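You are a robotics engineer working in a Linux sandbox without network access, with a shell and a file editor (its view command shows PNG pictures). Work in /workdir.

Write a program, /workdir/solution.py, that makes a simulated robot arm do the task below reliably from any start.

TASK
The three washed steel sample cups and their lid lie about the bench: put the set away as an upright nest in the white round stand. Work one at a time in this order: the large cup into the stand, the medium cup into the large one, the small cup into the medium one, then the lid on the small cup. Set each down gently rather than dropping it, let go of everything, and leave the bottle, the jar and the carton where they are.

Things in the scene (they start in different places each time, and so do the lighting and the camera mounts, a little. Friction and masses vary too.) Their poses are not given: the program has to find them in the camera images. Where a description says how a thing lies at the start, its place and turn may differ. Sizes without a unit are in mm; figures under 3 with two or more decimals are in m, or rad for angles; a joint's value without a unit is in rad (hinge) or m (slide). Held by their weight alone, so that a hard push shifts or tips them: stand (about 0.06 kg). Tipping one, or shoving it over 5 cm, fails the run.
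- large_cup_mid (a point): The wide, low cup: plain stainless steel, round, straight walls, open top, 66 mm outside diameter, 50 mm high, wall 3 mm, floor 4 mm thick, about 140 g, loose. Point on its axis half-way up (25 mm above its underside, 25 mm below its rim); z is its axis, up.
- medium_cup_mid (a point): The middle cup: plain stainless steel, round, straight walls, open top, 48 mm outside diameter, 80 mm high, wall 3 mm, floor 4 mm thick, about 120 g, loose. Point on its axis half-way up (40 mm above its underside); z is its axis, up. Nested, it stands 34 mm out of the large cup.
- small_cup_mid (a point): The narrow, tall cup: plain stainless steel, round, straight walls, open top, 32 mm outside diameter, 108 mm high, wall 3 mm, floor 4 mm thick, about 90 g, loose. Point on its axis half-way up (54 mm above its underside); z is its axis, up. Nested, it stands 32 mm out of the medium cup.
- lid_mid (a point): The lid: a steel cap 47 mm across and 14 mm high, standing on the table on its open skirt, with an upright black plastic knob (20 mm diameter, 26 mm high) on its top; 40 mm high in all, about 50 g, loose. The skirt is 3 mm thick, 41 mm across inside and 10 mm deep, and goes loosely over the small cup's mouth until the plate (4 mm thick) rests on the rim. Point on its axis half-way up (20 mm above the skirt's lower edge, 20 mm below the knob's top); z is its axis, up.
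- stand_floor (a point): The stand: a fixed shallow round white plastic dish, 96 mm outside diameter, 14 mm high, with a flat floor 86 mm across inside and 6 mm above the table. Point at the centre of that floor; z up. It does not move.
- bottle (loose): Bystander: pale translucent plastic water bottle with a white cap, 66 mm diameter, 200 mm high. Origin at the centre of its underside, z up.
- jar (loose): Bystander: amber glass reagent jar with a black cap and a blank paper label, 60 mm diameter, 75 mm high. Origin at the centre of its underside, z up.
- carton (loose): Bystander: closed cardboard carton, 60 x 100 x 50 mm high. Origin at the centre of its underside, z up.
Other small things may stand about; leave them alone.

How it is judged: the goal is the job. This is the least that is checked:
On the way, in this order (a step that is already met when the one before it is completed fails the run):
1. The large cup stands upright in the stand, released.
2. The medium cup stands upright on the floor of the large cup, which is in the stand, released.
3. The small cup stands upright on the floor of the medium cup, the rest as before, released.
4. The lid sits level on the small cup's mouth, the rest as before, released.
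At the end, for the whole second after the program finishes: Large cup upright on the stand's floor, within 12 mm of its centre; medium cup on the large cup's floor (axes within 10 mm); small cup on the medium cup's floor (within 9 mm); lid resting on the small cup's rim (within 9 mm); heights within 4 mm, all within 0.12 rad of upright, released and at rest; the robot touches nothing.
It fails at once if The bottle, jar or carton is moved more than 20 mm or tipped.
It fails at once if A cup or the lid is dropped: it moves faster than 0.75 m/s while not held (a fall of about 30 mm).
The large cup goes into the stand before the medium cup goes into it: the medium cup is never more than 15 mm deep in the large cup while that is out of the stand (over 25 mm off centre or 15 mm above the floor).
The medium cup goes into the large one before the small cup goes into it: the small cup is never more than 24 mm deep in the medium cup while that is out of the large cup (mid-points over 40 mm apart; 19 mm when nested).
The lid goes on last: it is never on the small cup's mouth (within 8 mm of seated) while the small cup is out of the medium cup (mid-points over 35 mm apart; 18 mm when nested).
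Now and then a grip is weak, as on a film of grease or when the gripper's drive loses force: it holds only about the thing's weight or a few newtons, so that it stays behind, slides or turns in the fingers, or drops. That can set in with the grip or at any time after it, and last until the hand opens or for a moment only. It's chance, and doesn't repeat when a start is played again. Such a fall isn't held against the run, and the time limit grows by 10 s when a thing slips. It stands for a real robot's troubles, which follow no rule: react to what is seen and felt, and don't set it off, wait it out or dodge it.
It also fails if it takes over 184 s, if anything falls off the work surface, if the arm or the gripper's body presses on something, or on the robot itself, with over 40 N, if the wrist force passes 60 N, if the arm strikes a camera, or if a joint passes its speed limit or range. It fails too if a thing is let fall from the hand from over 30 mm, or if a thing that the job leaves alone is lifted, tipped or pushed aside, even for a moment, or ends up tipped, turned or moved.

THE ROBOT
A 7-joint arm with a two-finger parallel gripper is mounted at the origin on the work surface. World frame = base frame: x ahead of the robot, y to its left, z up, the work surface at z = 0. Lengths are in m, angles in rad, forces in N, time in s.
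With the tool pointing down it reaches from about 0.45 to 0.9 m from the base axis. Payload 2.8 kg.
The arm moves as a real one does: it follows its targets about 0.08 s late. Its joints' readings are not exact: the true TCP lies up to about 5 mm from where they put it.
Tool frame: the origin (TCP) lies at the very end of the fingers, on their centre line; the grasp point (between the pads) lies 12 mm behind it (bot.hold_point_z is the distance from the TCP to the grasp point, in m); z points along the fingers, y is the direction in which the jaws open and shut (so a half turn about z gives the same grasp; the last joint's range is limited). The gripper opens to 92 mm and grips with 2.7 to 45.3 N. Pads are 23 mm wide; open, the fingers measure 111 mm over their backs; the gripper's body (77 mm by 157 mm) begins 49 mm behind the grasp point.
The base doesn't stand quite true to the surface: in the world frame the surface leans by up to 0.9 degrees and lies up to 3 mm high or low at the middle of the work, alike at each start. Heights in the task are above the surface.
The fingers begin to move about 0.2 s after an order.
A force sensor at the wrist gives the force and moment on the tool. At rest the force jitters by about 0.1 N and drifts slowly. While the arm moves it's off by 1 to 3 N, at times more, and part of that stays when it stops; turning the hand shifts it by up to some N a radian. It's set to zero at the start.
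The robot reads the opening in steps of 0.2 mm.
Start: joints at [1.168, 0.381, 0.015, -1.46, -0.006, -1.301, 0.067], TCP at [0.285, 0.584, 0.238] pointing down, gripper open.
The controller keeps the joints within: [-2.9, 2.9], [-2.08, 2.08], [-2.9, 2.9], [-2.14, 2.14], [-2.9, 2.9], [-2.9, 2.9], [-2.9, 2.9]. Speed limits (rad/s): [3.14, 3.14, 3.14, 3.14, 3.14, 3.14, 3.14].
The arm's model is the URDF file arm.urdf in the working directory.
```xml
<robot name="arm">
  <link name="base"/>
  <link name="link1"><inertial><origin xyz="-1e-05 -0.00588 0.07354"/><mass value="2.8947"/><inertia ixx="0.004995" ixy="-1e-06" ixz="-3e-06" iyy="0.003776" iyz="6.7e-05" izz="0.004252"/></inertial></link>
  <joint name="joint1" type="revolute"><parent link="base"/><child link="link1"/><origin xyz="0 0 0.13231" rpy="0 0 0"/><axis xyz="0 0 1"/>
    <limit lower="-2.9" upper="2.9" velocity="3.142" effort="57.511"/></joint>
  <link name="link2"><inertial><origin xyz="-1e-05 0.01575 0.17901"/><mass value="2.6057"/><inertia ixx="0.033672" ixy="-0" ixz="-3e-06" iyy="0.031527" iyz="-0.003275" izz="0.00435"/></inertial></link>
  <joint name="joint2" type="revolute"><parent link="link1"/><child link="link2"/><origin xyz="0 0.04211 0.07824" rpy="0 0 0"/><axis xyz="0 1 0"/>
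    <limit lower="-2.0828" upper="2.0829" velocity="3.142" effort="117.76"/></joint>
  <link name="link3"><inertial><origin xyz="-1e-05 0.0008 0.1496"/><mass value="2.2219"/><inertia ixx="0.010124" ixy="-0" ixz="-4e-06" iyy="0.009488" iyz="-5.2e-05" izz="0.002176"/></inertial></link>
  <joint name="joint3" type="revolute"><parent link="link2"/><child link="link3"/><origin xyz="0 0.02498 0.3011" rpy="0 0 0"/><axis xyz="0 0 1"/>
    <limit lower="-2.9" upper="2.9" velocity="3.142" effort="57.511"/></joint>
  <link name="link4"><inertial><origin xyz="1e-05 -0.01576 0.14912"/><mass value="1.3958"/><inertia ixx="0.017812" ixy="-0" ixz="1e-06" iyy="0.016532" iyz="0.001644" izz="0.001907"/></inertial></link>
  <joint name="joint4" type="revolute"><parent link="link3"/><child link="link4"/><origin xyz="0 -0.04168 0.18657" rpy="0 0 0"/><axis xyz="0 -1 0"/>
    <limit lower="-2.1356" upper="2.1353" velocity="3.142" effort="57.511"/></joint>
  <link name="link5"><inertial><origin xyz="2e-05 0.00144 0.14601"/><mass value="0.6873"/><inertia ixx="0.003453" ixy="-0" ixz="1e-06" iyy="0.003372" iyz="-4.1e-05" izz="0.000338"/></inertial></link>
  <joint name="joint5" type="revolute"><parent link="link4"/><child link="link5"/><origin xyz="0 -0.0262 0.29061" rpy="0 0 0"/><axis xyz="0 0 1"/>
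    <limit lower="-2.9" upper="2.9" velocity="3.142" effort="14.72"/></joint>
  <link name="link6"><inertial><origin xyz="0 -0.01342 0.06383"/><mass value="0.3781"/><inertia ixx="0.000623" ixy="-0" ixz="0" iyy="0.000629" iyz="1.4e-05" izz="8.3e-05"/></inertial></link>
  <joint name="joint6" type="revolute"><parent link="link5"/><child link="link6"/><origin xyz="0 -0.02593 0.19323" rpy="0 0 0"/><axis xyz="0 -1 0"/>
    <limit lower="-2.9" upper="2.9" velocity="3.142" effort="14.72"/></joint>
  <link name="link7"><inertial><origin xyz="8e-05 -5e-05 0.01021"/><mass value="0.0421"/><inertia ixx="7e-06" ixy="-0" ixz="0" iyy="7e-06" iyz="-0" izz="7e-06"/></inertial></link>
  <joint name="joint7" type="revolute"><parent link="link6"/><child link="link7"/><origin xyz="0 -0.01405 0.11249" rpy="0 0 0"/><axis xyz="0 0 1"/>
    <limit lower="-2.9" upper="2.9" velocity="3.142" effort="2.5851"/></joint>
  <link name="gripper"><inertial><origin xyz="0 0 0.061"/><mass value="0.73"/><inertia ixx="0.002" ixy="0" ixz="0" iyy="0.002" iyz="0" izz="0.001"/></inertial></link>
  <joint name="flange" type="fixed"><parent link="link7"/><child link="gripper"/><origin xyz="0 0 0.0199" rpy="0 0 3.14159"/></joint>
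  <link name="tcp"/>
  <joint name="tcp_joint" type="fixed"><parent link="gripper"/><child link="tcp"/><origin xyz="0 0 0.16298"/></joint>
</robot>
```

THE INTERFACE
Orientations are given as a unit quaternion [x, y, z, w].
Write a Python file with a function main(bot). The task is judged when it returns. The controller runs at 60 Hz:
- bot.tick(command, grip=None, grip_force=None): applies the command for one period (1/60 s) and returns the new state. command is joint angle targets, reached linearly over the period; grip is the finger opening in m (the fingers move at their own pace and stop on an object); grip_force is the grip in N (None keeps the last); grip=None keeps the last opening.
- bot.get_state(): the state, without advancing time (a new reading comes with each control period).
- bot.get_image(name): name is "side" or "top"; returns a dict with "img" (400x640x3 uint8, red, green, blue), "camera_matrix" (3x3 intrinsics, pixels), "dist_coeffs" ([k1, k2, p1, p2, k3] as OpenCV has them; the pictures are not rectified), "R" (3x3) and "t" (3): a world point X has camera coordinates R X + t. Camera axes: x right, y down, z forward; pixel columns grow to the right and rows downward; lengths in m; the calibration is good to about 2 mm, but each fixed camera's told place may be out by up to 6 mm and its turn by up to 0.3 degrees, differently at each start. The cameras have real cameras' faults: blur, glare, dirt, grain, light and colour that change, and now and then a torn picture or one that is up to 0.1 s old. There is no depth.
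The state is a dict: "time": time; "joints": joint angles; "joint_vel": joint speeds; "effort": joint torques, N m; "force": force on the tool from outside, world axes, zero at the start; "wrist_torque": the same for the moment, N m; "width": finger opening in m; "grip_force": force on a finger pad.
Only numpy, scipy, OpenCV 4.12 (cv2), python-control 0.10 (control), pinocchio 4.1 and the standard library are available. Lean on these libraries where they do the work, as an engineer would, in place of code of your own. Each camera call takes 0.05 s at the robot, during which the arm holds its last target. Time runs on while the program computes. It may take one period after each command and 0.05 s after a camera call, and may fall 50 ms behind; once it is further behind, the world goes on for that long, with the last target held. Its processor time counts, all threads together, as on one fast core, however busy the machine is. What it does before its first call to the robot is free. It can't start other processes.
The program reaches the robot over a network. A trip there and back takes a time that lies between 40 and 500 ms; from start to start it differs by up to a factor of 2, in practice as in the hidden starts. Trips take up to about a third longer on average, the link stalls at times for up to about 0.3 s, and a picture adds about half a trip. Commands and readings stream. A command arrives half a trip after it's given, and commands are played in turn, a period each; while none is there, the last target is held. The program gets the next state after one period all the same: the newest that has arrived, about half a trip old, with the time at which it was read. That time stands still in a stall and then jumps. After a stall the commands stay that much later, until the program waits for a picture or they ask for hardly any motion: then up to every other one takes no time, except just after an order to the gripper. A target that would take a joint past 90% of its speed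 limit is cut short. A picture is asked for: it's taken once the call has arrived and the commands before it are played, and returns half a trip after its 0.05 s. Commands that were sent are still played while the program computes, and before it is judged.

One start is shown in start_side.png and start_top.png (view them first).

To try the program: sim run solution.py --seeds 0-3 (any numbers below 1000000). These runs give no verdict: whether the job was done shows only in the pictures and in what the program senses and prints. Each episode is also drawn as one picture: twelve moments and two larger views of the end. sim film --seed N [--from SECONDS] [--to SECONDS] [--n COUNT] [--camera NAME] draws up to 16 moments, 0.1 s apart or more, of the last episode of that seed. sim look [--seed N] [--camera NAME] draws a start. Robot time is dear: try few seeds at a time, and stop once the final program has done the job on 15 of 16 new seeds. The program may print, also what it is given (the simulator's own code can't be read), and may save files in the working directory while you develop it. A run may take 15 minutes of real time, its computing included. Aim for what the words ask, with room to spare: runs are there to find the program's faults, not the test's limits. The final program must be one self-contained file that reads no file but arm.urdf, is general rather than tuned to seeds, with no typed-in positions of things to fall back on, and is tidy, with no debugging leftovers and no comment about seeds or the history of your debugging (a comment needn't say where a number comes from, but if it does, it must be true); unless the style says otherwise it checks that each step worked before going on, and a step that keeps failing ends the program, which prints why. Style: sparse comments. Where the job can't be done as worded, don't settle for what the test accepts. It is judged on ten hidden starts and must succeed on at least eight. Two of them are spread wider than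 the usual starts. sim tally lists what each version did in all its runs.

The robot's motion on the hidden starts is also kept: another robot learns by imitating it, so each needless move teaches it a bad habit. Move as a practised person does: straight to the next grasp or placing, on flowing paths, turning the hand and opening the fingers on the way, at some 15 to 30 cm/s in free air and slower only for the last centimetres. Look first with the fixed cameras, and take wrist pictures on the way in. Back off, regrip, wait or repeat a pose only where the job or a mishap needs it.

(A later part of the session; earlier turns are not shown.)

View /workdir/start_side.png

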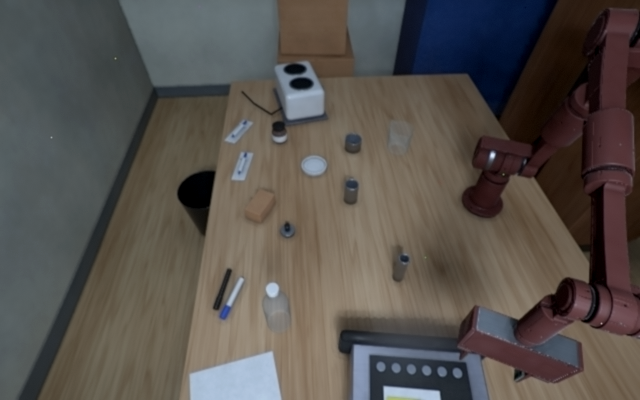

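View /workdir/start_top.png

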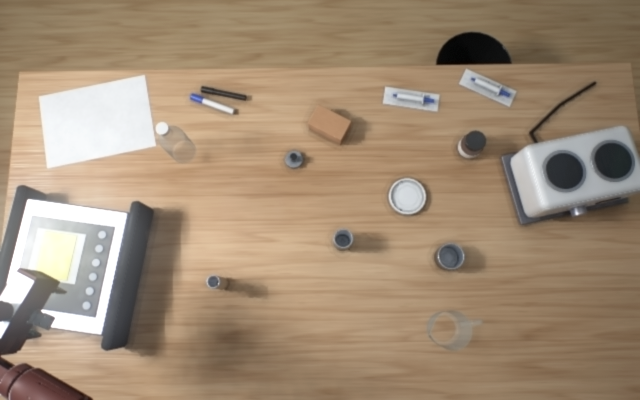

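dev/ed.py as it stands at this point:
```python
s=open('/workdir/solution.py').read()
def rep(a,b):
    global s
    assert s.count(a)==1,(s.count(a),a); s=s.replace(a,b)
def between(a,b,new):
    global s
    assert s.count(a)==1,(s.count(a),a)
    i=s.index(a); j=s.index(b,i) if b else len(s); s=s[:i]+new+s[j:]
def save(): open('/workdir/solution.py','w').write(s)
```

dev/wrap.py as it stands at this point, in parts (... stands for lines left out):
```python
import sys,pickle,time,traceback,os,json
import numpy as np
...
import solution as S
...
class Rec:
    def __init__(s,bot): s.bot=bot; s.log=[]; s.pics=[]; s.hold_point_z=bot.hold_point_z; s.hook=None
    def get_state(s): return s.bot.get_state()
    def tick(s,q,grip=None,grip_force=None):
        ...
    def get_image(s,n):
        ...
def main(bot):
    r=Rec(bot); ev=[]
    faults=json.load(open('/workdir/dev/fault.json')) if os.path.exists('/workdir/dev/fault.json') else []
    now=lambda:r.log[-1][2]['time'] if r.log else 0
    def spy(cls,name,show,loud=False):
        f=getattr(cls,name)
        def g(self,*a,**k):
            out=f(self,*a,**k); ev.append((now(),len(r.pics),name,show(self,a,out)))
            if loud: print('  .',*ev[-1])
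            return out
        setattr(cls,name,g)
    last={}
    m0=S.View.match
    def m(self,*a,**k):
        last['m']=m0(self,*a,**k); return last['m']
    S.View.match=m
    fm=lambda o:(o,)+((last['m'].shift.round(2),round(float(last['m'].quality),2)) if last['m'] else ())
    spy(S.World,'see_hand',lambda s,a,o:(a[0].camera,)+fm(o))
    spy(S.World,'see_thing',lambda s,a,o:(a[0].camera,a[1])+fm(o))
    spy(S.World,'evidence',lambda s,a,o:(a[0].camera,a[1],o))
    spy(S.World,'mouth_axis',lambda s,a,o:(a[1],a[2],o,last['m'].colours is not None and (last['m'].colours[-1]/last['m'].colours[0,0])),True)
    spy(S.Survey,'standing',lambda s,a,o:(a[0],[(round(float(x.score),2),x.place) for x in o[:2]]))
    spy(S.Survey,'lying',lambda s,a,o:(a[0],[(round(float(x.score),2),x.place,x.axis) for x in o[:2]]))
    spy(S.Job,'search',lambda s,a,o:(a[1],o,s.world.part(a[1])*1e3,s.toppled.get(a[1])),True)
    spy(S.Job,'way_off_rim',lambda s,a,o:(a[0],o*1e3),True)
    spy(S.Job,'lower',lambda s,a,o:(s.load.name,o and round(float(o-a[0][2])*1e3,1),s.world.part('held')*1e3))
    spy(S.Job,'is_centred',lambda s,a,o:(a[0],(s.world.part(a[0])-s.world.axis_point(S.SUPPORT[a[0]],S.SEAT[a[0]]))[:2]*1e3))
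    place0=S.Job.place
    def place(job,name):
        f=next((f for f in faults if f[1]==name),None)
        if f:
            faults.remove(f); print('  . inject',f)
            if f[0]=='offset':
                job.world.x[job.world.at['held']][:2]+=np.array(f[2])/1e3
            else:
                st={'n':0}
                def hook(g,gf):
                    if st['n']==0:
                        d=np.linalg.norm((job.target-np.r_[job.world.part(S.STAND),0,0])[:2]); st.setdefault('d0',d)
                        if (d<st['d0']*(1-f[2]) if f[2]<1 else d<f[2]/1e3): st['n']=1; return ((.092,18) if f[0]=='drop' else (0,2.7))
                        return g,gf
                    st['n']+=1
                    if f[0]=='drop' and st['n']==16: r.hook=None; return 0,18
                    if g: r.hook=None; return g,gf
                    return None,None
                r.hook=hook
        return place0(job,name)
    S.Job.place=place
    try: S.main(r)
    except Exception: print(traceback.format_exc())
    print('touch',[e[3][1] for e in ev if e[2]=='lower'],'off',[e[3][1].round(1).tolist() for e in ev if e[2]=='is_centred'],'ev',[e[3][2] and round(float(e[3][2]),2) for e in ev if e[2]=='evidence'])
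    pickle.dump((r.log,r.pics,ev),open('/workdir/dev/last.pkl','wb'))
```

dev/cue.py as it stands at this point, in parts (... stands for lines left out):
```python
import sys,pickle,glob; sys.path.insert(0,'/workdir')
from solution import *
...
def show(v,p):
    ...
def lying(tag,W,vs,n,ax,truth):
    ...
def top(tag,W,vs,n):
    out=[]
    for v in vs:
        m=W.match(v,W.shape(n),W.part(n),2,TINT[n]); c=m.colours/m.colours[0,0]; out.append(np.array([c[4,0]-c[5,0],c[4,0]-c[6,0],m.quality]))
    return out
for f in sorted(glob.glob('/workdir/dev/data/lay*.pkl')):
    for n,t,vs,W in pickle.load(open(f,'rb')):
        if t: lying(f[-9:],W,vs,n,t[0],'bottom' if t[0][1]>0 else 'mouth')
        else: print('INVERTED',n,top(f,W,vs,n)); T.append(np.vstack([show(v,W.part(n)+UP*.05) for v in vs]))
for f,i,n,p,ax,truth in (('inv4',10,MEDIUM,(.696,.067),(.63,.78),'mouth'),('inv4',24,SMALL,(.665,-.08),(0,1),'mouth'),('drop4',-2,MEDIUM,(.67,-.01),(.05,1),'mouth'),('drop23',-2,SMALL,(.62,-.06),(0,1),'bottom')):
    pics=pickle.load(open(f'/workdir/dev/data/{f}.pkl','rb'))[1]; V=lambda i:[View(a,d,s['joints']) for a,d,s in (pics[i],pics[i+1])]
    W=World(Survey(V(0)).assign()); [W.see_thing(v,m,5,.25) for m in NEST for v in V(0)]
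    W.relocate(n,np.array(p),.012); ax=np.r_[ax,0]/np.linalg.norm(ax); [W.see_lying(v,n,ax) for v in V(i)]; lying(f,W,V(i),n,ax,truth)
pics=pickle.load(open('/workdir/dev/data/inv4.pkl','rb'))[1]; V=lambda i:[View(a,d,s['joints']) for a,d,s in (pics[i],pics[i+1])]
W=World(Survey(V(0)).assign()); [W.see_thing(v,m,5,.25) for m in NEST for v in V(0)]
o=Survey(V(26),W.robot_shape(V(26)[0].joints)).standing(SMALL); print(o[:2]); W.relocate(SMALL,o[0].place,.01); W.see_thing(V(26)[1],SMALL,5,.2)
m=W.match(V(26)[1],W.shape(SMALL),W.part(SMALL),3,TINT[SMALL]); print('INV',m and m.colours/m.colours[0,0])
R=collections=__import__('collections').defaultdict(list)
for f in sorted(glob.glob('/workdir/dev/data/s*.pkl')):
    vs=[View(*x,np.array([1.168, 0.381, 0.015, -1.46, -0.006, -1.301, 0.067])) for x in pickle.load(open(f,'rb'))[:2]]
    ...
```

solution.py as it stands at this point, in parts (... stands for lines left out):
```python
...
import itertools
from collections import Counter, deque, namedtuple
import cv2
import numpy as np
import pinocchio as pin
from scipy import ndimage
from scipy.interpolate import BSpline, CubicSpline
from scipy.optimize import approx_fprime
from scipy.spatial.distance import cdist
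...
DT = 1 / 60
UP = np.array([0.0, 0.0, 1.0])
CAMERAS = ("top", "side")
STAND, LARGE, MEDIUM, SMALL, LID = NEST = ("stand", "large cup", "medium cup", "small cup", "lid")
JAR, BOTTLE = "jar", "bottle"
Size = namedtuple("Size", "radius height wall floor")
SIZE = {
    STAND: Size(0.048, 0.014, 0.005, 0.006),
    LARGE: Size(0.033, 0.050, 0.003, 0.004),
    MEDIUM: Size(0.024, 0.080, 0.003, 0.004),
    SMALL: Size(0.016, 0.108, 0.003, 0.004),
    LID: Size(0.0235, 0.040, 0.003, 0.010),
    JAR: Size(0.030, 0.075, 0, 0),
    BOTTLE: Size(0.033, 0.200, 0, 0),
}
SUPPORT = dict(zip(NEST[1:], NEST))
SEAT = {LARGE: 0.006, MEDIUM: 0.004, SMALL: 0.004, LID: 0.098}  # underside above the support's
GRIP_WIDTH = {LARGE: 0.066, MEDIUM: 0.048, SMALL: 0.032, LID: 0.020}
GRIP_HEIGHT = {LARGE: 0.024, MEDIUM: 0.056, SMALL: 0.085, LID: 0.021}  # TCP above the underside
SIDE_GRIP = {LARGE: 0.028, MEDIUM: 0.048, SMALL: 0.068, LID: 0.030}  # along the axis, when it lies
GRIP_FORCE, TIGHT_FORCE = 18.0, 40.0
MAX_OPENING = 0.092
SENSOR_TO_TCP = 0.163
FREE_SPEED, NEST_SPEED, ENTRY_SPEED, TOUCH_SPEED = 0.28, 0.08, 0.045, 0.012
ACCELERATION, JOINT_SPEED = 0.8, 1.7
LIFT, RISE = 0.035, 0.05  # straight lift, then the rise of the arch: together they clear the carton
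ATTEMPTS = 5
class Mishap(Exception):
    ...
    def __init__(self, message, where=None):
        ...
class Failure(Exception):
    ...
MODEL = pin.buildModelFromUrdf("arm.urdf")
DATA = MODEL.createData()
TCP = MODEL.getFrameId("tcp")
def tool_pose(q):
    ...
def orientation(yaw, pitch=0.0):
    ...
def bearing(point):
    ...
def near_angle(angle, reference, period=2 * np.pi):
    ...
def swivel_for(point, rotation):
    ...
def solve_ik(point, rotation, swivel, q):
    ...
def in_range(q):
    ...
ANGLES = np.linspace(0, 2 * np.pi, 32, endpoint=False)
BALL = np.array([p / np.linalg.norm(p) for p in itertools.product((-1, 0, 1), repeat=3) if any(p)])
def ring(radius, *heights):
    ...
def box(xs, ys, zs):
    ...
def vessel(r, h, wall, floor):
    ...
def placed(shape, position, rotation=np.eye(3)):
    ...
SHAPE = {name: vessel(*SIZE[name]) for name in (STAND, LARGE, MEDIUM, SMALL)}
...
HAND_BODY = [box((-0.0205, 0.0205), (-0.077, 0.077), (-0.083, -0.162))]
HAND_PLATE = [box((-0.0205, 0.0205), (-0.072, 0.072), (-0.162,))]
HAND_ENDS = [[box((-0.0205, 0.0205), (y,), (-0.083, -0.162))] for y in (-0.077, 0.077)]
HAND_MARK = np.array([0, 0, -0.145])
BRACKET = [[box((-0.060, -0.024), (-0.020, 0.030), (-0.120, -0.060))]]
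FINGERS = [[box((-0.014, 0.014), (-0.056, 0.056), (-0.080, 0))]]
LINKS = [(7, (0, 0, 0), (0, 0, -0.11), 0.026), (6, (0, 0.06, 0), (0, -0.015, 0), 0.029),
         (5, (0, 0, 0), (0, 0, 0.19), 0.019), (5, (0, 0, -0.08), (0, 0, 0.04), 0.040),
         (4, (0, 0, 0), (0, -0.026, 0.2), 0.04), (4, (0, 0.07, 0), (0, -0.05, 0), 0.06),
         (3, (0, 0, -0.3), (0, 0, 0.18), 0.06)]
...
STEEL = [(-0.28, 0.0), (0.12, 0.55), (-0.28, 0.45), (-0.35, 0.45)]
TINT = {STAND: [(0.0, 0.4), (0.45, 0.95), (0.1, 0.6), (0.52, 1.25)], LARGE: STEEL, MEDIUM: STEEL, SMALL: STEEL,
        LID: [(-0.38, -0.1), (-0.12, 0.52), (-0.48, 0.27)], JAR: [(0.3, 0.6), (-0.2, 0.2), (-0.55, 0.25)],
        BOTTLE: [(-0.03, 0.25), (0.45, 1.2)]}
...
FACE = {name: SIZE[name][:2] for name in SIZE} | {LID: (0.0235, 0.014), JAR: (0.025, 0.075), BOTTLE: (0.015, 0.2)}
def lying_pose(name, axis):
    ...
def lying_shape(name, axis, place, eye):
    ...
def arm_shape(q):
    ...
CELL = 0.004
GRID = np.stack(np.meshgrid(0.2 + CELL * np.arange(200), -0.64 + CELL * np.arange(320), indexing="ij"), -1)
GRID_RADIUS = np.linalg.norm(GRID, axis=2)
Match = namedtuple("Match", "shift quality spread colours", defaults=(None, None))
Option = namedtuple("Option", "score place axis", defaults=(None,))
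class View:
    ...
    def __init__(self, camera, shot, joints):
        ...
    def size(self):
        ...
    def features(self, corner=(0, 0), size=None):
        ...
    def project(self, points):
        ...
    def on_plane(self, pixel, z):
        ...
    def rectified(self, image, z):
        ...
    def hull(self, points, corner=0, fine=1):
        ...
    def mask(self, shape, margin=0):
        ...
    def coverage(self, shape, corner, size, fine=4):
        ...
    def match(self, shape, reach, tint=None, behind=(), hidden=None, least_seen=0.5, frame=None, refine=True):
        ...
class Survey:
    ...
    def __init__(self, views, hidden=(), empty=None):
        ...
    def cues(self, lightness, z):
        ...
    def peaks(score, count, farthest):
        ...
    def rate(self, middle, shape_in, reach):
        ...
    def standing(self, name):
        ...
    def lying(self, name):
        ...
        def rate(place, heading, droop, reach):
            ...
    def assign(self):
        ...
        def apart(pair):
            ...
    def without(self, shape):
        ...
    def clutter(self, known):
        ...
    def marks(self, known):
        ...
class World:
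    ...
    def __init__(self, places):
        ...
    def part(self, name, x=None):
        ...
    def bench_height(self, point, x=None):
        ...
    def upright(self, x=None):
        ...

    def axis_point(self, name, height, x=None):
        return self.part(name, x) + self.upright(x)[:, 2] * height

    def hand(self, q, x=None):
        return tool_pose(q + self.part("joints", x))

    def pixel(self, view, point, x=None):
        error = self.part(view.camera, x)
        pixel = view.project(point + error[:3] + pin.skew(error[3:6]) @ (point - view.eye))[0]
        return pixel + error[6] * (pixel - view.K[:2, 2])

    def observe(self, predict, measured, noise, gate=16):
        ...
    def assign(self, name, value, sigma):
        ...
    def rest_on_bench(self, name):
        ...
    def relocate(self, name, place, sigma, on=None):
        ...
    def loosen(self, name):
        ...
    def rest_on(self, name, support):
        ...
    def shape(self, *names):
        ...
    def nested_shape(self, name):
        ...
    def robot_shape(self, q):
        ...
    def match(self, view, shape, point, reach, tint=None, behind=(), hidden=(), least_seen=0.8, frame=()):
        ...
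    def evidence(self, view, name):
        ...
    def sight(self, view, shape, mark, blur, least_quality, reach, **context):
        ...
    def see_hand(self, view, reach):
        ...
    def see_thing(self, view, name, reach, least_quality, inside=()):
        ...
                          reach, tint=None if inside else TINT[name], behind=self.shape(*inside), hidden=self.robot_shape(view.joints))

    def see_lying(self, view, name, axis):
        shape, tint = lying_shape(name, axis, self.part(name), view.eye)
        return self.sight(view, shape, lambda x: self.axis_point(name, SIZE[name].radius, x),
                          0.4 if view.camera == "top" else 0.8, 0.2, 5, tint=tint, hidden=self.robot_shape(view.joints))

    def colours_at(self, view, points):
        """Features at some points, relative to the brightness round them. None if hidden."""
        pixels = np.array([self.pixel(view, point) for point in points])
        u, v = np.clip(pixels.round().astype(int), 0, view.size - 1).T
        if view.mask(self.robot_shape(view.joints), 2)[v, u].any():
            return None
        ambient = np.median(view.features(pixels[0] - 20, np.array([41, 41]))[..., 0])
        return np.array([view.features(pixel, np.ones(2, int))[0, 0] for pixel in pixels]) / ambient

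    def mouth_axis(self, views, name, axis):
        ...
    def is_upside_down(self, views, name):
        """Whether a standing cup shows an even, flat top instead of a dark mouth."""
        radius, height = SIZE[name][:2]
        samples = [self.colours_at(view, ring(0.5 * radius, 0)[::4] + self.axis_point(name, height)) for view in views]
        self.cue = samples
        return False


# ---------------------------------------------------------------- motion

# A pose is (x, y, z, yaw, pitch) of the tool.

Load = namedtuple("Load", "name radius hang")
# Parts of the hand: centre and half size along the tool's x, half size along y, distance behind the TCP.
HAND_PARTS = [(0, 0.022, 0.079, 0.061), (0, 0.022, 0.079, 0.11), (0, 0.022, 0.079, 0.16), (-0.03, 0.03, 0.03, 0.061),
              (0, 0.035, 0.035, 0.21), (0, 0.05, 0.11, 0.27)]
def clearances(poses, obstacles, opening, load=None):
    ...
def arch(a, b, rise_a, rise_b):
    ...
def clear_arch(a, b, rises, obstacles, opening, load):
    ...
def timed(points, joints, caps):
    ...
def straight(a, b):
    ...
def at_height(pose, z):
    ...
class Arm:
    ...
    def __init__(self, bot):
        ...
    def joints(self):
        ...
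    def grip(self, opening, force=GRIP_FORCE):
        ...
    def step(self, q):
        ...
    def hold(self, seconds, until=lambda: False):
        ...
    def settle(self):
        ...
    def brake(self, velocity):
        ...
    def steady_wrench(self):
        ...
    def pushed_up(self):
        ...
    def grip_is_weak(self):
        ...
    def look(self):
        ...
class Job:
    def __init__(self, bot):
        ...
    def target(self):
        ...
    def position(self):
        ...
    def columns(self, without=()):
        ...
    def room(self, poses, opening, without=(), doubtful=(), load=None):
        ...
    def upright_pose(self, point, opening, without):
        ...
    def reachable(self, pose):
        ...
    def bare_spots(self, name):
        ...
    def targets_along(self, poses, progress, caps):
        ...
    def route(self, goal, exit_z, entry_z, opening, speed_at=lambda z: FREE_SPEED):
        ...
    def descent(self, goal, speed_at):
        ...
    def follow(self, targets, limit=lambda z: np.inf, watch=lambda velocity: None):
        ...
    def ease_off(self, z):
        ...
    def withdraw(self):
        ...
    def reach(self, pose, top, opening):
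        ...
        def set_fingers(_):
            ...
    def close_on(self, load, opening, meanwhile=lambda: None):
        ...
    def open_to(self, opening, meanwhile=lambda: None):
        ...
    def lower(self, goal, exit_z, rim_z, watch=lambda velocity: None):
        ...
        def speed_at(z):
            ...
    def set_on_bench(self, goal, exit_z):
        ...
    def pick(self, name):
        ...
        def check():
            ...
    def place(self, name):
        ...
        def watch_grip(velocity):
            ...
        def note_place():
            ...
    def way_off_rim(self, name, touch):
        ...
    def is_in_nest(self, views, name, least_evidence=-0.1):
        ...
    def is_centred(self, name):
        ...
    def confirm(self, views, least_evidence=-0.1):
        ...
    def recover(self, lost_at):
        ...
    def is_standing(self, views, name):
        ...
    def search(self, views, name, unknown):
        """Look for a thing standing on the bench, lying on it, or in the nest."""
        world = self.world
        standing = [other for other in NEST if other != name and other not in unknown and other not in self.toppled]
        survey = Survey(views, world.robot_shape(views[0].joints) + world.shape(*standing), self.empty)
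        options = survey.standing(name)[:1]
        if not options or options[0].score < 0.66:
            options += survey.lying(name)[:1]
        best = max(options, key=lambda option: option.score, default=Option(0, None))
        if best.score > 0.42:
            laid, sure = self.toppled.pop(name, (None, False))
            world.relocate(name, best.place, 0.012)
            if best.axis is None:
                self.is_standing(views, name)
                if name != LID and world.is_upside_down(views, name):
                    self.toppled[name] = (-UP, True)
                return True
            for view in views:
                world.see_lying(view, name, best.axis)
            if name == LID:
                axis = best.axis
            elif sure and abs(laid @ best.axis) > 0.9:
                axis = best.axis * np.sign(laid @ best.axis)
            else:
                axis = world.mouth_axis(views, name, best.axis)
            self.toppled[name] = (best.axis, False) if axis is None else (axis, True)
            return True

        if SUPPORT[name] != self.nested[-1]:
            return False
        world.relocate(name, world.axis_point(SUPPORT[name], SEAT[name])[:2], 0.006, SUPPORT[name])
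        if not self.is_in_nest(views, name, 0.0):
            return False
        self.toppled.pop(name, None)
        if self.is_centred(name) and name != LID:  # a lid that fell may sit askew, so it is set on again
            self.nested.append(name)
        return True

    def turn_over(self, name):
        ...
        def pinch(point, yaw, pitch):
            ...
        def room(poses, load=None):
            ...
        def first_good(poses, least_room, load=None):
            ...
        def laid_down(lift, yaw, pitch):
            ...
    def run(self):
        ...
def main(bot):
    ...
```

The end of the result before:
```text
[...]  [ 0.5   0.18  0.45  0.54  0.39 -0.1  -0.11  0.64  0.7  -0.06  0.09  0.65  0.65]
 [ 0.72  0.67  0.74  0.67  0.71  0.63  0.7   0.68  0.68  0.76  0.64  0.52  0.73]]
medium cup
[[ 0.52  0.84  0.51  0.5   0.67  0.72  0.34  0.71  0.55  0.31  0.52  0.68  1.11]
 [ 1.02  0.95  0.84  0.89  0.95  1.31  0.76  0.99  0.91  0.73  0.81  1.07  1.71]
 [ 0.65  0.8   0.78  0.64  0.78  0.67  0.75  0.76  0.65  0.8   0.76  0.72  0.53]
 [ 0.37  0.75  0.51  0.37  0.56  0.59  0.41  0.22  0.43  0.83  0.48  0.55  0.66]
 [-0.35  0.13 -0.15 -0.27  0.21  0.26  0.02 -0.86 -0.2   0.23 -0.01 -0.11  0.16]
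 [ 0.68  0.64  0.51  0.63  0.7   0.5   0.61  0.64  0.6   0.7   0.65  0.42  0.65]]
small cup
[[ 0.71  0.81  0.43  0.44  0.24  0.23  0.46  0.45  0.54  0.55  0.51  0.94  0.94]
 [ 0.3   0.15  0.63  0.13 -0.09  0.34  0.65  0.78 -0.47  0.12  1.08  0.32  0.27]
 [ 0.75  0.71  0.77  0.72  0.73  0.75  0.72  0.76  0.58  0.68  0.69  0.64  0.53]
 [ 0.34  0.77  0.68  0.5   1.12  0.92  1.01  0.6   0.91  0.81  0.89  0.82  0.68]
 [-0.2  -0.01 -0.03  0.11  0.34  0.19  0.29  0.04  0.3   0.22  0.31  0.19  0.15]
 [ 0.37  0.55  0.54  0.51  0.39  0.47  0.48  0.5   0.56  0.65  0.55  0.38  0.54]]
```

```bash
cd /workdir; python - <<'E'
import sys; sys.path.insert(0,'dev')
from ed import *
between("    def colours_at(","# ---------------------------------------------------------------- motion",'''    def mouth_axis(self, view, name, axis):
        """A lying cup's axis turned towards its mouth, or None if neither end shows well.

        A mouth is far darker than the cup's side; the flat bottom mirrors the bench.
        """
        radius, height = SIZE[name][:2]
        middle = self.axis_point(name, radius)
        facing = axis @ (view.eye - middle) / np.linalg.norm(view.eye - middle)
        axis = axis * np.sign(facing)
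        end = box(height / 2 + np.array([-0.004, 0, 0.004]), *[radius * np.array([-0.45, 0, 0.45])] * 2)
        side = box(height * np.array([-0.2, 0, 0.2]), [0], [radius])
        points = middle + np.vstack([end, side]) @ np.array([axis, np.cross(UP, axis), UP])
        u, v = np.array([self.pixel(view, point) for point in points]).T
        if abs(facing) < 0.45 or ndimage.map_coordinates(view.mask(self.robot_shape(view.joints), 2), [v, u], order=0).any():
            return None
        lightness = ndimage.map_coordinates(view.features()[..., 0], [v, u], order=1)
        return axis if lightness[:len(end)].min() < 0.52 * lightness[len(end):].mean() else -axis

    def is_upside_down(self, views, name):
        """Whether a standing cup's top is even, not a bright rim round a dark mouth."""
        matches = [self.match(view, self.shape(name), self.part(name), 2, TINT[name], hidden=self.robot_shape(view.joints))
                   for view in views]
        contrasts = [(m.colours[-3, 0] - m.colours[-2, 0]) / m.colours[0, 0] for m in matches if m]
        return bool(contrasts) and max(contrasts) < 0.18


''')
rep("world.mouth_axis(views, name","world.mouth_axis(views[1], name")
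save()
s=open('dev/wrap.py').read()
s=s.replace("(a[1],a[2],o,last['m'].colours is not None and (last['m'].colours[-1]/last['m'].colours[0,0]))","(a[1],a[2],o)")
open('dev/wrap.py','w').write(s)
E
sed -n '690,1270p' solution.py; awk 'length>125' solution.py | wc -l
```

```text

    def step(self, q):
        self.q = q
        self.state = self.bot.tick(q, **self.order)
        self.order = {}
        self.wrench.append(np.r_[self.state["force"], self.state["wrist_torque"]])
        self.pad_force.append(self.state["grip_force"])

    def hold(self, seconds, until=lambda: False):
        """Keep still for a time of the robot's, or until a condition holds."""
        end = self.state["time"] + seconds
        while True:
            self.step(self.q)
            if until() or self.state["time"] >= end:
                return

    def settle(self):
        lag = lambda: np.linalg.norm(tool_pose(self.q).translation - tool_pose(self.joints).translation)
        self.hold(0.8, lambda: lag() < 0.0025 and np.abs(self.state["joint_vel"]).max() < 0.012)

    def brake(self, velocity):
        for share in np.linspace(1, 0, 9)[1:]:
            self.step(self.q + velocity * share)

    def steady_wrench(self):
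        self.hold(0.45)
        return np.mean(list(self.wrench)[-8:], axis=0)

    def pushed_up(self):
        fz = np.array(self.wrench)[:, 2]
        return np.min(fz[-3:]) - np.median(fz)

    def grip_is_weak(self):
        return max(self.pad_force) < 0.8 * GRIP_FORCE

    def look(self):
        views = []
        for camera in CAMERAS:
            shot = self.bot.get_image(camera)
            self.state = self.bot.get_state()
            views.append(View(camera, shot, self.joints))
        return views


# ---------------------------------------------------------------- the job

class Job:
    def __init__(self, bot):
        self.arm = Arm(bot)
        self.load = None
        self.nested = [STAND]
        self.toppled = {}  # name: (axis, whether it is known to point to the top)
        self.blocked_yaws = []
        self.calibrated = False

        for _ in range(ATTEMPTS):
            survey = Survey(self.arm.look())
            places = survey.assign()
            missing = [name for name in NEST if name not in places]
            if not missing:
                break
        else:
            raise Failure("cannot find the " + ", ".join(missing))
        self.world = world = World(places)
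        for name, view in itertools.product(NEST, survey.views):
            world.see_thing(view, name, 5, 0.25)

        others = [name for name in places if name not in NEST]
        movable = world.shape(*NEST) + world.robot_shape(self.arm.joints)
        known = movable + [layer for name in others for layer in placed(SHAPE[name], np.r_[places[name], 0])]
        self.bystanders = [[*places[name], SIZE[name].radius + 0.005, SIZE[name].height] for name in others]
        self.clutter, self.marks, self.empty = survey.clutter(known), survey.marks(known), survey.without(movable)
        self.homes = {name: places[name] for name in NEST[1:]}

    # -- planning

    @property
    def target(self):
        """The pose last commanded."""
        hand = self.world.hand(self.arm.q)
        point, R = hand.translation, hand.rotation
        return np.r_[point, near_angle(np.arctan2(R[0, 1], -R[1, 1]), bearing(point)), np.arcsin(R[2, 0])]

    @property
    def position(self):
        return self.world.hand(self.arm.joints).translation

    def columns(self, without=()):
        """The recognised things as columns (x, y, radius, top)."""
        columns = list(self.bystanders)
        for name in NEST:
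            if name in without or (self.load and name == self.load.name):
                continue
            (x, y, z), (radius, height, _, _) = self.world.part(name), SIZE[name]
            if name in self.toppled and self.toppled[name][0][2] > -1:
                columns += [[*([x, y] + k * height * self.toppled[name][0][:2]), radius, z + 2 * radius]
                            for k in (-0.45, -0.15, 0.15, 0.45)]
            else:
                columns.append([x, y, radius, z + height])
        return np.reshape(columns, (-1, 4))

    def room(self, poses, opening, without=(), doubtful=(), load=None):
        obstacles = np.vstack([self.columns(without), *doubtful])
        return clearances(poses, obstacles, opening, load).min(1, initial=1.0)

    def upright_pose(self, point, opening, without):
        """Tool down at a point, with the jaws in a roomy direction that needs little turning."""
        now = self.target[3]
        yaws = near_angle(now + np.radians(np.arange(-180, 180, 6)), bearing(point))
        yaws = yaws[np.abs(yaws - bearing(point)) < 2.2]
        poses = np.c_[np.tile(point, (len(yaws), 1)), yaws, 0 * yaws]
        cost = 0.1 * np.abs(yaws - now) + 0.25 * (yaws - 0.15 - 0.6 * bearing(point)) ** 2
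        room = self.room(poses, opening, without)
        cost += 100 * (0.022 - room).clip(0) + 500 * (0.008 - room).clip(0)
        cost += 20 * (0.015 - clearances(poses, self.clutter, opening).min(1, initial=1.0)).clip(0)
        cost += sum(2 * np.cos(yaws - yaw) ** 4 for yaw in self.blocked_yaws)
        return poses[np.argmin(cost)]

    def reachable(self, pose):
        """Whether the arm gets to a pose, and above it, with the wrist well bent."""
        q, swivel = self.arm.q, swivel_for(pose[:3], orientation(*pose[3:]))
        start = self.target
        try:
            for between in [*np.linspace(start, at_height(pose, pose[2] + 0.1), 6)[1:], pose]:
                q = solve_ik(between[:3], orientation(*between[3:]), swivel, q)
                if swivel < -0.8 or q[5] > -0.3 or np.abs(q[[4, 6]]).max() > 2.7:
                    return False
        except Failure:
            return False
        return in_range(q)

    def bare_spots(self, name):
        """Places within easy reach where there is room to set a thing down, nearest first."""
        spots = GRID[::4, ::4][(GRID_RADIUS[::4, ::4] > 0.47) & (GRID_RADIUS[::4, ::4] < 0.72)]
        spots = spots[np.abs(spots[:, 1]) < 0.3]
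        gap = lambda points, columns: (cdist(points, columns[:, :2]) - columns[:, 2]).min(1, initial=1.0) - SIZE[name].radius
        spots = np.vstack([self.homes[name], spots[gap(spots, np.vstack([self.marks, self.clutter])) > 0.02]])
        spots = spots[gap(spots, self.columns([name])) > 0.025]
        spots = spots[np.argsort(np.linalg.norm(spots - self.target[:2], axis=1))]
        if not len(spots):
            raise Failure(f"there is no room to set the {name} down")
        return np.c_[spots, [self.world.bench_height(spot) for spot in spots]]

    def targets_along(self, poses, progress, caps):
        keep = np.r_[True, np.abs(np.diff(poses, axis=0)).max(1) > 1e-6]
        if keep.sum() < 2:
            return self.arm.q[None]
        offsets = self.world.part("joints")
        q = self.arm.q + offsets
        needed = np.array([swivel_for(pose[:3], orientation(*pose[3:])) for pose in poses])
        swivels, bulge = q[2] + (needed[-1] - q[2]) * progress, 4 * progress * (1 - progress)
        swivels -= bulge * np.max(((swivels - needed - 0.1) / bulge.clip(0.3))[(bulge > 0) & (needed < 0)], initial=0)
        joints = []
        for pose, swivel in zip(poses[keep], swivels[keep]):
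            q = solve_ik(pose[:3], orientation(*pose[3:]), swivel, q)
            joints.append(q - offsets)
        joints = np.array(joints)
        joints += np.outer(np.linspace(1, 0, len(joints)), self.arm.q - joints[0])
        if not in_range(joints):
            raise Failure(f"the joints' ranges do not allow going to {poses[-1, :3].round(3)}")
        return timed(poses[keep, :3], joints, caps[keep])

    def route(self, goal, exit_z, entry_z, opening, speed_at=lambda z: FREE_SPEED):
        """Straight up to exit_z, over in an arch, and straight down from entry_z to the goal."""
        start = self.target
        if np.linalg.norm((goal - start)[:2]) < 0.012 and np.abs(goal - start)[3:].max() < 0.05 and start[2] > goal[2]:
            return self.descent(goal, speed_at)
        a, b = at_height(start, max(start[2], exit_z)), at_height(goal, max(goal[2], entry_z))
        rises = [RISE * (a[2] > start[2]), RISE * (b[2] > goal[2] or b[2] < a[2])]
        curve, progress = clear_arch(a, b, rises, np.vstack([self.columns(), self.clutter]), opening, self.load)
        up, down = straight(start, a), straight(b, goal)
        poses = np.vstack([up, curve, down])
        caps = np.r_[np.minimum(FREE_SPEED, 0.08 + 5 * (up[:, 2] - start[2])), np.full(len(curve), FREE_SPEED),
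                     [speed_at(z) for z in down[:, 2]]]
        return self.targets_along(poses, np.pad(progress, (len(up), len(down)), mode="edge"), caps)

    def descent(self, goal, speed_at):
        """A vertical move that makes any sideways correction in its first third."""
        poses = straight(self.target, goal)
        ease = np.linspace(0, 3, len(poses)).clip(0, 1)
        poses[:, :2] = poses[0, :2] + np.outer(ease * (2 - ease), (goal - poses[0])[:2])
        return self.targets_along(poses, np.zeros(len(poses)), np.array([speed_at(z) for z in poses[:, 2]]))

    # -- moving

    def follow(self, targets, limit=lambda z: np.inf, watch=lambda velocity: None):
        """Play joint targets. Returns the height at which an upward force over limit(z) stopped it."""
        arm = self.arm
        for q in targets:
            velocity = q - arm.q
            arm.step(q)
            if self.load and arm.state["width"] < GRIP_WIDTH[self.load.name] - 0.008:
                name, self.load = self.load.name, None
                arm.brake(velocity)
                raise Mishap(f"the {name} slipped out of the fingers", self.position)
            watch(velocity)
            if arm.pushed_up() > limit(self.position[2]):
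                return self.position[2]
        return None

    def ease_off(self, z):
        """Take back a target that has run on past a contact."""
        pose, offsets = at_height(self.target, z), self.world.part("joints")
        q = solve_ik(pose[:3], orientation(*pose[3:]), self.arm.q[2] + offsets[2], self.arm.q + offsets) - offsets
        for between in np.linspace(self.arm.q, q, 7)[1:]:
            self.arm.step(between)

    def withdraw(self):
        """Up and a little away from the side camera, so that it sees what is under the hand."""
        start = self.target
        goal = np.r_[start[0], start[1] - 0.06, max(start[2] + 0.09, 0.15), start[3], 0]
        goal[:2] *= max(1, 0.47 / np.hypot(*goal[:2]))
        while self.room(goal, self.arm.opening, doubtful=[self.clutter])[0] < 0.02:
            goal[2] += 0.02
        self.follow(self.route(goal, start[2] + LIFT, 0, self.arm.opening))
        self.arm.settle()

    def reach(self, pose, top, opening):
        """Bring the open fingers down round a thing whose top is at the given height."""
        arm = self.arm
        exit_z = max(self.target[2] + LIFT, 0.05) if self.target[2] < 0.14 else 0

        def set_fingers(_):
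            if arm.opening != opening and self.target[2] > min(exit_z, 0.13):
                arm.grip(opening)

        targets = self.route(pose, exit_z, max(top + 0.008, LIFT), max(opening, arm.opening),
                             lambda z: min(FREE_SPEED, 0.07 + 4 * max(0, z - top - 0.005)))
        if (touch := self.follow(targets, lambda z: 6.0 if z < top + 0.03 else 10.0, set_fingers)) is not None:
            self.ease_off(touch + 0.003)
            self.blocked_yaws.append(pose[3])
            raise Mishap("the hand met something on its way in")

    def close_on(self, load, opening, meanwhile=lambda: None):
        arm, width = self.arm, GRIP_WIDTH[load.name]
        arm.hold(0.05)
        for _ in range(ATTEMPTS):
            arm.grip(0)
            arm.settle()
            meanwhile()
            arm.hold(1.0, lambda: arm.state["width"] < width + 0.003)
            arm.hold(0.25, lambda: min(arm.pad_force) > 0.9 * GRIP_FORCE)
            if abs(arm.state["width"] - width) > 0.004:
                raise Mishap(f"the fingers closed to {arm.state['width'] * 1000:.0f} mm, not on the {load.name}")
            if not arm.grip_is_weak():
                self.load = load
                return
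            print(f"The grip on the {load.name} is weak: gripping again.")
            self.open_to(opening)
        raise Failure(f"the gripper does not hold the {load.name} firmly")

    def open_to(self, opening, meanwhile=lambda: None):
        arm = self.arm
        self.load = None
        arm.grip(opening)
        arm.hold(0.1)
        meanwhile()
        arm.hold(1.0, lambda: arm.state["width"] > arm.opening - 0.008)

    def lower(self, goal, exit_z, rim_z, watch=lambda velocity: None):
        """Carry the load to a pose, slowly from rim_z down. Returns the height of contact, if felt."""
        def speed_at(z):
            return min(FREE_SPEED if z > rim_z else NEST_SPEED, ENTRY_SPEED + 6 * max(0, abs(z - rim_z) - 0.004),
                       TOUCH_SPEED + 6 * max(0, z - goal[2] - 0.003))

        limit = lambda z: 2.5 if z < goal[2] + 0.005 else 4.0 if z < rim_z + 0.03 else 10.0
        targets = self.route(at_height(goal, goal[2] - 0.006), exit_z, max(rim_z + 0.016, self.load.hang + LIFT),
                             GRIP_WIDTH[self.load.name], speed_at)
        return self.follow(np.vstack([targets, np.tile(targets[-1], (18, 1))]), limit, watch)

    def set_on_bench(self, goal, exit_z):
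        name = self.load.name
        touch = self.lower(goal, exit_z, goal[2] + 0.02)
        if touch is not None:
            self.ease_off(touch + 0.0005)
            if touch > goal[2] + 0.028:
                raise Failure(f"something is in the way of setting the {name} down")
        self.open_to(GRIP_WIDTH[name] + 0.025)

    # -- the steps

    def pick(self, name):
        world, arm = self.world, self.arm
        opening = min(GRIP_WIDTH[name] + 0.028, MAX_OPENING)
        pose = self.upright_pose(world.axis_point(name, GRIP_HEIGHT[name]), opening, NEST[:NEST.index(name) + 1])
        top = world.axis_point(name, SIZE[name].height)[2]
        if not self.calibrated:
            self.follow(self.route(at_height(pose, top + 0.025), 0, 0, opening))
            arm.settle()
            for view in arm.look():
                world.see_hand(view, 7)
            self.calibrated = True
            pose[:3] = world.axis_point(name, GRIP_HEIGHT[name])
        self.reach(pose, top, opening)

        def check():
            views = arm.look()
            for view in views:
                world.see_hand(view, 4)
            self.confirm(views)

        self.close_on(Load(name, SIZE[name].radius, GRIP_HEIGHT[name]), opening, check)
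        q = arm.joints
        world.assign("held", lambda x: world.hand(q, x).actInv(world.part(name, x)) * [1, 0, 1], [0.0005] * 3)

    def place(self, name):
        world, arm = self.world, self.arm
        support = SUPPORT[name]
        depth = SIZE[support].height - SEAT[name]
        seat = np.r_[world.axis_point(support, SEAT[name] + depth / 2)[:2], world.part(support)[2] + SEAT[name]]
        goal = self.upright_pose(seat + UP * GRIP_HEIGHT[name], GRIP_WIDTH[name] + 0.02, self.nested)
        goal[:3] = seat - orientation(goal[3]) @ world.part("held")

        def watch_grip(velocity):
            if arm.grip_is_weak() and arm.order == {} and not weakened:
                weakened.append(True)
                arm.grip(0, TIGHT_FORCE)
                if np.linalg.norm((self.target - goal)[:2]) > 0.07:
                    arm.brake(velocity)
                    raise Mishap(f"the grip on the {name} went weak")

        weakened, sigma = [], 0.001
        for _ in range(4):
            touch = self.lower(goal, self.target[2] + LIFT, goal[2] + depth, watch_grip)
            early = 0 if touch is None else touch - goal[2]
            if early < (0.005 if name == LID else 0.024):
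                break
            print(f"The {name} stopped {early * 1000:.0f} mm short: feeling for the opening.")
            goal[:2] += self.way_off_rim(name, touch)
            sigma = 0.004
        else:
            raise Mishap(f"the {name} does not go into its place")
        felt_right = touch is not None and abs(early) < 0.005 and not weakened
        if felt_right and sigma == 0.001:
            world.observe(lambda x: world.hand(arm.joints, x).act(world.part("held", x))[2] - world.part(support, x)[2],
                          SEAT[name], 0.001 ** 2)
        if touch is not None:
            self.ease_off(self.position[2] + 0.0005)

        def note_place():
            q = arm.joints
            for view in arm.look():
                world.see_hand(view, 4)
            world.assign(name, lambda x: world.hand(q, x).act(world.part("held", x)), [sigma, sigma, 0])
            world.rest_on(name, support)

        self.open_to(GRIP_WIDTH[name] + 0.02, note_place)
        self.nested.append(name)
        if name == LID or not felt_right:
            self.withdraw()
            self.confirm(arm.look(), -0.1 if felt_right else 0.15)

    def way_off_rim(self, name, touch):
        """Lift off a rim. Returns the sideways step that the point of contact calls for."""
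        self.ease_off(touch - 0.002)
        pressed = self.arm.steady_wrench()
        self.follow(self.descent(at_height(self.target, touch + 0.008), lambda z: NEST_SPEED))
        force, moment = np.split(pressed - self.arm.steady_wrench(), 2)
        if force[2] < 1.5:
            return np.zeros(2)
        held = orientation(self.target[3]) @ self.world.part("held")
        lever = held[2] - SENSOR_TO_TCP
        contact = np.array([lever * force[0] - moment[1], lever * force[1] + moment[0]]) / force[2] - held[:2]
        return (0.0045 if name == LID else -0.005) * contact / np.linalg.norm(contact)

    def is_in_nest(self, views, name, least_evidence=-0.1):
        """Whether the pictures show a thing at the top of the nest. None if it is hidden."""
        world, below = self.world, NEST[:NEST.index(name)]
        seen = [world.see_thing(view, name, 3, 0.3, below) for view in views]
        if True not in seen and False in seen:
            world.loosen(name)
            seen = [world.see_thing(view, name, 5, 0.3, below) for view in views]
        if name == STAND:
            return True
        evidence = [e for view in views if (e := world.evidence(view, name)) is not None]
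        return bool(np.mean(evidence) > least_evidence) if evidence else None

    def is_centred(self, name):
        offset = self.world.part(name) - self.world.axis_point(SUPPORT[name], SEAT[name])
        return np.linalg.norm(offset[:2]) < (0.0115 if name == LARGE else 0.009)

    def confirm(self, views, least_evidence=-0.1):
        """Check the thing last put into the nest."""
        name = self.nested[-1]
        if self.is_in_nest(views, name, least_evidence) is False or (name != STAND and not self.is_centred(name)):
            raise Mishap(f"the {self.nested.pop()} is not in its place")

    # -- mishaps

    def recover(self, lost_at):
        """Free the hand and find out how the thing in turn now stands."""
        world, arm = self.world, self.arm
        name = NEST[len(self.nested)]
        if self.load:
            spot = self.bare_spots(name)[0]
            goal = self.upright_pose(spot + UP * GRIP_HEIGHT[name], GRIP_WIDTH[name] + 0.025, [name])
            if np.linalg.norm((goal - self.target)[:2]) < 0.012:
                goal[3] = self.target[3]
            world.relocate(name, spot[:2], 0.006)
            self.set_on_bench(goal, max(self.target[2] + 0.005, goal[2] + LIFT))
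            lost_at = self.position
        elif arm.opening < GRIP_WIDTH[name]:
            self.open_to(max(arm.state["width"], GRIP_WIDTH[name]) + 0.028)
        self.withdraw()

        if lost_at is not None and name not in self.toppled:
            if np.linalg.norm(lost_at - world.axis_point(name, SIZE[name].height)) < 0.06 and self.is_standing(arm.look(), name):
                return
        where = world.part(name).copy() if lost_at is None else lost_at
        for swing in (-0.6, 0.6):
            direction = np.clip(bearing(where) + swing, -1.3, 1.2)
            self.follow(self.route(np.array([0.5 * np.cos(direction), 0.5 * np.sin(direction), 0.26, direction, 0]),
                                   0, 0, arm.opening))
            arm.settle()
            views = arm.look()
            later = NEST[len(self.nested) + 1:]
            moved = [other for other in later if other in self.toppled or self.is_standing(views, other) is False]
            found = self.search(views, name, moved)
            for other in moved:
                self.search(views, other, [name] * (not found) + moved)
            if found:
                if np.linalg.norm((world.part(name) - world.part(STAND))[:2]) > 0.05:
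                    self.is_in_nest(views, self.nested[-1])
                return
        raise Failure(f"cannot find the {name}")

    def is_standing(self, views, name):
        """Whether the pictures show a thing upright about where it was. None if it is hidden."""
        world = self.world
        world.loosen(name)
        seen = [world.see_thing(view, name, 5, 0.45) for view in views]
        return True if True in seen else False if False in seen else None

    def search(self, views, name, unknown):
        """Look for a thing standing on the bench, lying on it, or in the nest."""
        world = self.world
        standing = [other for other in NEST if other != name and other not in unknown and other not in self.toppled]
        survey = Survey(views, world.robot_shape(views[0].joints) + world.shape(*standing), self.empty)
        options = survey.standing(name)[:1]
        if not options or options[0].score < 0.66:
            options += survey.lying(name)[:1]
        best = max(options, key=lambda option: option.score, default=Option(0, None))
        if best.score > 0.42:
            laid, sure = self.toppled.pop(name, (None, False))
            world.relocate(name, best.place, 0.012)
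            if best.axis is None:
                self.is_standing(views, name)
                if name != LID and world.is_upside_down(views, name):
                    self.toppled[name] = (-UP, True)
                return True
            for view in views:
                world.see_lying(view, name, best.axis)
            if name == LID:
                axis = best.axis
            elif sure and abs(laid @ best.axis) > 0.9:
                axis = best.axis * np.sign(laid @ best.axis)
            else:
                axis = world.mouth_axis(views[1], name, best.axis)
            self.toppled[name] = (best.axis, False) if axis is None else (axis, True)
            return True

        if SUPPORT[name] != self.nested[-1]:
            return False
        world.relocate(name, world.axis_point(SUPPORT[name], SEAT[name])[:2], 0.006, SUPPORT[name])
        if not self.is_in_nest(views, name, 0.0):
            return False
        self.toppled.pop(name, None)
        if self.is_centred(name) and name != LID:  # a lid that fell may sit askew, so it is set on again
            self.nested.append(name)
        return True

    def turn_over(self, name):
        """One move towards standing a toppled thing up.

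        A slanted grip and a quarter turn about the jaws stand a lying thing up, or lay an
        upside-down cup on its side. One whose top cannot be told, or that leaves the hand
        no room, is first laid on a bare spot with one end to the side camera.
        """
        world = self.world
        axis, sure = self.toppled[name]
        radius, height = SIZE[name][:2]
        opening = min(GRIP_WIDTH[name] + 0.03, MAX_OPENING)
        place, slant = world.part(name).copy(), np.pi / 4

        def pinch(point, yaw, pitch):
            return np.r_[point + 0.006 * orientation(yaw, pitch)[:, 2], near_angle(yaw, bearing(point)), pitch]

        def room(poses, load=None):
            return np.minimum(self.room(poses, opening, [name], [self.clutter], load),
                              clearances(poses, self.marks, -0.02).min(1, initial=1.0))

        def first_good(poses, least_room, load=None):
            poses = np.array(poses)
            return next(filter(self.reachable, poses[room(poses, load) > least_room][:40]), None)

        def laid_down(lift, yaw, pitch):
            spots = np.array([spot + UP * lift for spot in self.bare_spots(name) if spot[0] > 0.5 and spot[1] < 0.1])
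            if not len(spots):
                raise Failure(f"there is no room to lay the {name} down")
            yaw = near_angle(np.pi / 2, yaw, np.pi)
            least = np.minimum(*(room([pinch(spot, yaw, lean) for spot in spots]) for lean in (-slant, slant)))
            return pinch(spots[np.argmax(least.clip(max=0.03))], yaw, pitch)

        grasp = goal = result = None
        if axis[2] == -1:
            top = place[2] + height
            grasp = first_good([pinch(place + UP * SIDE_GRIP[name], bearing(place) + np.pi / 2 + turn, lean)
                                for turn in (0, -0.4, 0.4, -0.8, 0.8) for lean in (slant, -slant)], 0.005)
            if grasp is None:
                raise Failure(f"the {name} is upside down with no room to turn it")
            goal = laid_down(radius, grasp[3], -grasp[4])
            result = (np.sign(goal[4]) * orientation(goal[3])[:, 0], True)
        else:
            top, underside = place[2] + 2 * radius, place + lying_pose(name, axis)[0]
            point = underside + SIDE_GRIP[name] * axis
            if sure:
                grasp = first_good([pinch(point, bearing(side * axis), -side * lean)
                                    for lean in (slant, 0.55) for side in (1, -1)], 0.005)
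            if grasp is not None:
                goal = first_good([pinch(spot + UP * SIDE_GRIP[name], grasp[3] + turn, grasp[4] - np.sign(grasp[4]) * np.pi / 2)
                                   for spot in self.bare_spots(name)[:80:4] for turn in (0, 0.5, -0.5, 1.0, -1.0)],
                                  0.015, Load(name, radius + 0.01, height))
            if goal is None:
                point = point if name == LID else underside + height / 2 * axis
                grasp = pinch(point, near_angle(bearing(axis), bearing(point) + 0.3, np.pi), 0)
                goal = laid_down(point[2] - place[2], grasp[3], 0)
                result = (orientation(goal[3])[:, 0], False)

        self.reach(grasp, top, opening)
        self.close_on(Load(name, height / 2 + 0.02, radius), opening)
        self.toppled[name] = (axis, False)
        self.set_on_bench(goal, max(grasp[2], goal[2]) + LIFT)
        world.relocate(name, goal[:2], 0.008)
        self.toppled[name] = result
        if result is None:
            del self.toppled[name]
        self.recover(None)

    def run(self):
        attempts = Counter()
        mishap = None
        while len(self.nested) < len(NEST):
            name = NEST[len(self.nested)]
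            attempts[name] += 1
            if attempts[name] > 3 * ATTEMPTS:
                raise Failure(f"the {name} could not be put away")
            try:
                if mishap:
                    lost_at, mishap = mishap.where, None
                    self.recover(lost_at)
                elif name in self.toppled:
                    print(f"The {name} has fallen over: turning it.")
                    self.turn_over(name)
                else:
                    self.pick(name)
                    self.place(name)
            except Mishap as error:
                print(f"Mishap: {error}.")
                mishap = error


def main(bot):
    try:
        Job(bot).run()
        print("The set is put away.")
    except Failure as failure:
        print(f"Stopped: {failure}.")
6
```

```bash
cd /workdir; export OMP_NUM_THREADS=1 OPENBLAS_NUM_THREADS=1; python - <<'E'
import sys; sys.path.insert(0,'dev')
from ed import *
between("    def place(self, name):","    def is_in_nest(",'''    def place(self, name):
        world, arm = self.world, self.arm
        support = SUPPORT[name]
        depth = SIZE[support].height - SEAT[name]
        seat = np.r_[world.axis_point(support, SEAT[name] + depth / 2)[:2], world.part(support)[2] + SEAT[name]]
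        goal = self.upright_pose(seat + UP * GRIP_HEIGHT[name], GRIP_WIDTH[name] + 0.02, self.nested)
        goal[:3] = seat - orientation(goal[3]) @ world.part("held")
        weakened = shifted = False

        def watch_grip(velocity):
            nonlocal weakened
            if arm.grip_is_weak() and not weakened:
                weakened = True
                arm.grip(0, TIGHT_FORCE)
                if np.linalg.norm((self.target - goal)[:2]) > 0.07:
                    arm.brake(velocity)
                    raise Mishap(f"the grip on the {name} went weak")

        self.lift_out_of_nest()
        for _ in range(ATTEMPTS - 1):
            touch = self.lower(goal, self.target[2] + LIFT, goal[2] + depth, watch_grip)
            early = 0 if touch is None else touch - goal[2]
            if early < (0.005 if name == LID else 0.024):  # a cup may have slid this far down the fingers
                break
            print(f"The {name} stopped {early * 1000:.0f} mm short: feeling for the opening.")
            goal[:2] += self.way_off_rim(name, touch)
            shifted = True
        else:
            raise Mishap(f"the {name} does not go into its place")
        felt_right = touch is not None and abs(early) < 0.005 and not weakened
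        if felt_right and not shifted:
            world.observe(lambda x: world.held_at(arm.joints, x)[2] - world.part(support, x)[2], SEAT[name], 0.001 ** 2)
        if touch is not None:
            self.ease_off(self.position[2] + 0.0005)

        def note_place():
            q, sigma = arm.joints, 0.001 if felt_right and not shifted else 0.004
            self.refresh(arm.look(), NEST[NEST.index(name) + 1:][:1])
            world.assign(name, lambda x: world.held_at(q, x), [sigma, sigma, 0])
            world.rest_on(name, support)

        self.open_to(GRIP_WIDTH[name] + 0.02, note_place)
        self.nested.append(name)
        if name == LID or not felt_right:
            self.withdraw()
            self.confirm(arm.look(), -0.1 if felt_right else 0.15)

    def lift_out_of_nest(self):
        """Raise the load above the nest's top if it is in or on the nest."""
        top = self.nested[-1]
        clear = self.world.axis_point(top, SIZE[top].height + self.load.hang + 0.012)
        if np.linalg.norm(self.target[:2] - clear[:2]) < SIZE[STAND].radius and self.target[2] < clear[2] - 0.006:
            self.follow(self.vertical(at_height(self.target, clear[2]), lambda z: NEST_SPEED))

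    def way_off_rim(self, name, touch):
        """Lift off a rim. Returns the sideways step that the point of contact calls for."""
        self.ease_off(touch - 0.002)
        pressed = self.arm.steady_wrench()
        self.follow(self.vertical(at_height(self.target, touch + 0.008), lambda z: NEST_SPEED))
        force, moment = np.split(pressed - self.arm.steady_wrench(), 2)
        if force[2] < 1.5:
            return np.zeros(2)
        held = orientation(self.target[3]) @ self.world.part("held")
        lever = held[2] - SENSOR_TO_TCP
        contact = np.array([lever * force[0] - moment[1], lever * force[1] + moment[0]]) / force[2] - held[:2]
        if name == LID and touch > self.world.part(SMALL)[2] + SIZE[SMALL].height - held[2] + 0.004:
            raise Mishap("the lid has slid in the fingers")
        return (0.0045 if name == LID else -0.005) * contact / np.linalg.norm(contact)

    # -- checking

    def refresh(self, views, names):
        """Sight the hand, and again the named things that stand on the bench."""
        world = self.world
        for view in views:
            world.see_hand(view, 4 if self.calibrated else 7)
        for name in names:
            if name not in self.toppled and False in [world.see_thing(view, name, 3, 0.25) for view in views]:
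                self.is_standing(views, name)

''')
rep("    def pixel(self, view",'''    def held_at(self, q, x):
        return self.hand(q, x).act(self.part("held", x))

    def pixel(self, view''')
rep('''            for view in arm.look():
                world.see_hand(view, 7)
            self.calibrated''','''            self.refresh(arm.look(), (STAND, name))
            self.calibrated''')
rep('''            for view in views:
                world.see_hand(view, 4)
            self.confirm(views)''','''            self.refresh(views, ())
            self.confirm(views)''')
rep("self.descent(goal, speed_at)","self.vertical(goal, speed_at)")
rep("def descent(self","def vertical(self")
rep("(0.0115 if name == LARGE","(0.010 if name == LARGE")
rep('''        if self.load:
            spot =''','''        if self.load:
            self.lift_out_of_nest()
            spot =''')
i=s=None
import ed
a=ed.s.index("    def is_standing("); b=ed.s.index("    def search(")
blk=ed.s[a:b]; ed.s=ed.s[:a]+ed.s[b:]
rep("    def is_in_nest(",blk+"    def is_in_nest(")
rep('''            spots = np.array([spot + UP * lift for spot''','''            # Far enough out for a slanted grip, and far enough from the side camera for an end to show.
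            spots = np.array([spot + UP * lift for spot''')
save()
E
python - <<'E'
import pickle,glob,cv2,numpy as np
n=0;best=[]
for f in glob.glob('/workdir/dev/runs/*.pkl')+glob.glob('/workdir/dev/data/drop*.pkl')+['/workdir/dev/data/inv4.pkl']:
    pics=pickle.load(open(f,'rb'))[1]
    for cam,cols in (('top',slice(500,640)),('side',slice(120,260))):
        ims=[d['img'].mean(2).astype(np.float32)[:,cols] for c,d,s in pics if c==cam]; ims=[(i-cv2.blur(i,(15,1)))/i.mean() for i in ims]; ref=np.median(ims,0)
        for k,i in enumerate(ims):
            n+=1; sh=[]
            for r in range(40,400,40):
                c=cv2.matchTemplate(i[r-40:r],ref[r-40:r,20:-20].astype(np.float32),cv2.TM_CCOEFF_NORMED)[0]; sh.append(c.argmax()-20 if c.max()>.6 else 0)
            if np.abs(sh).max()>0: print(f[-10:],cam,k,np.array(sh))
print(n)
E
```

```text
236
```

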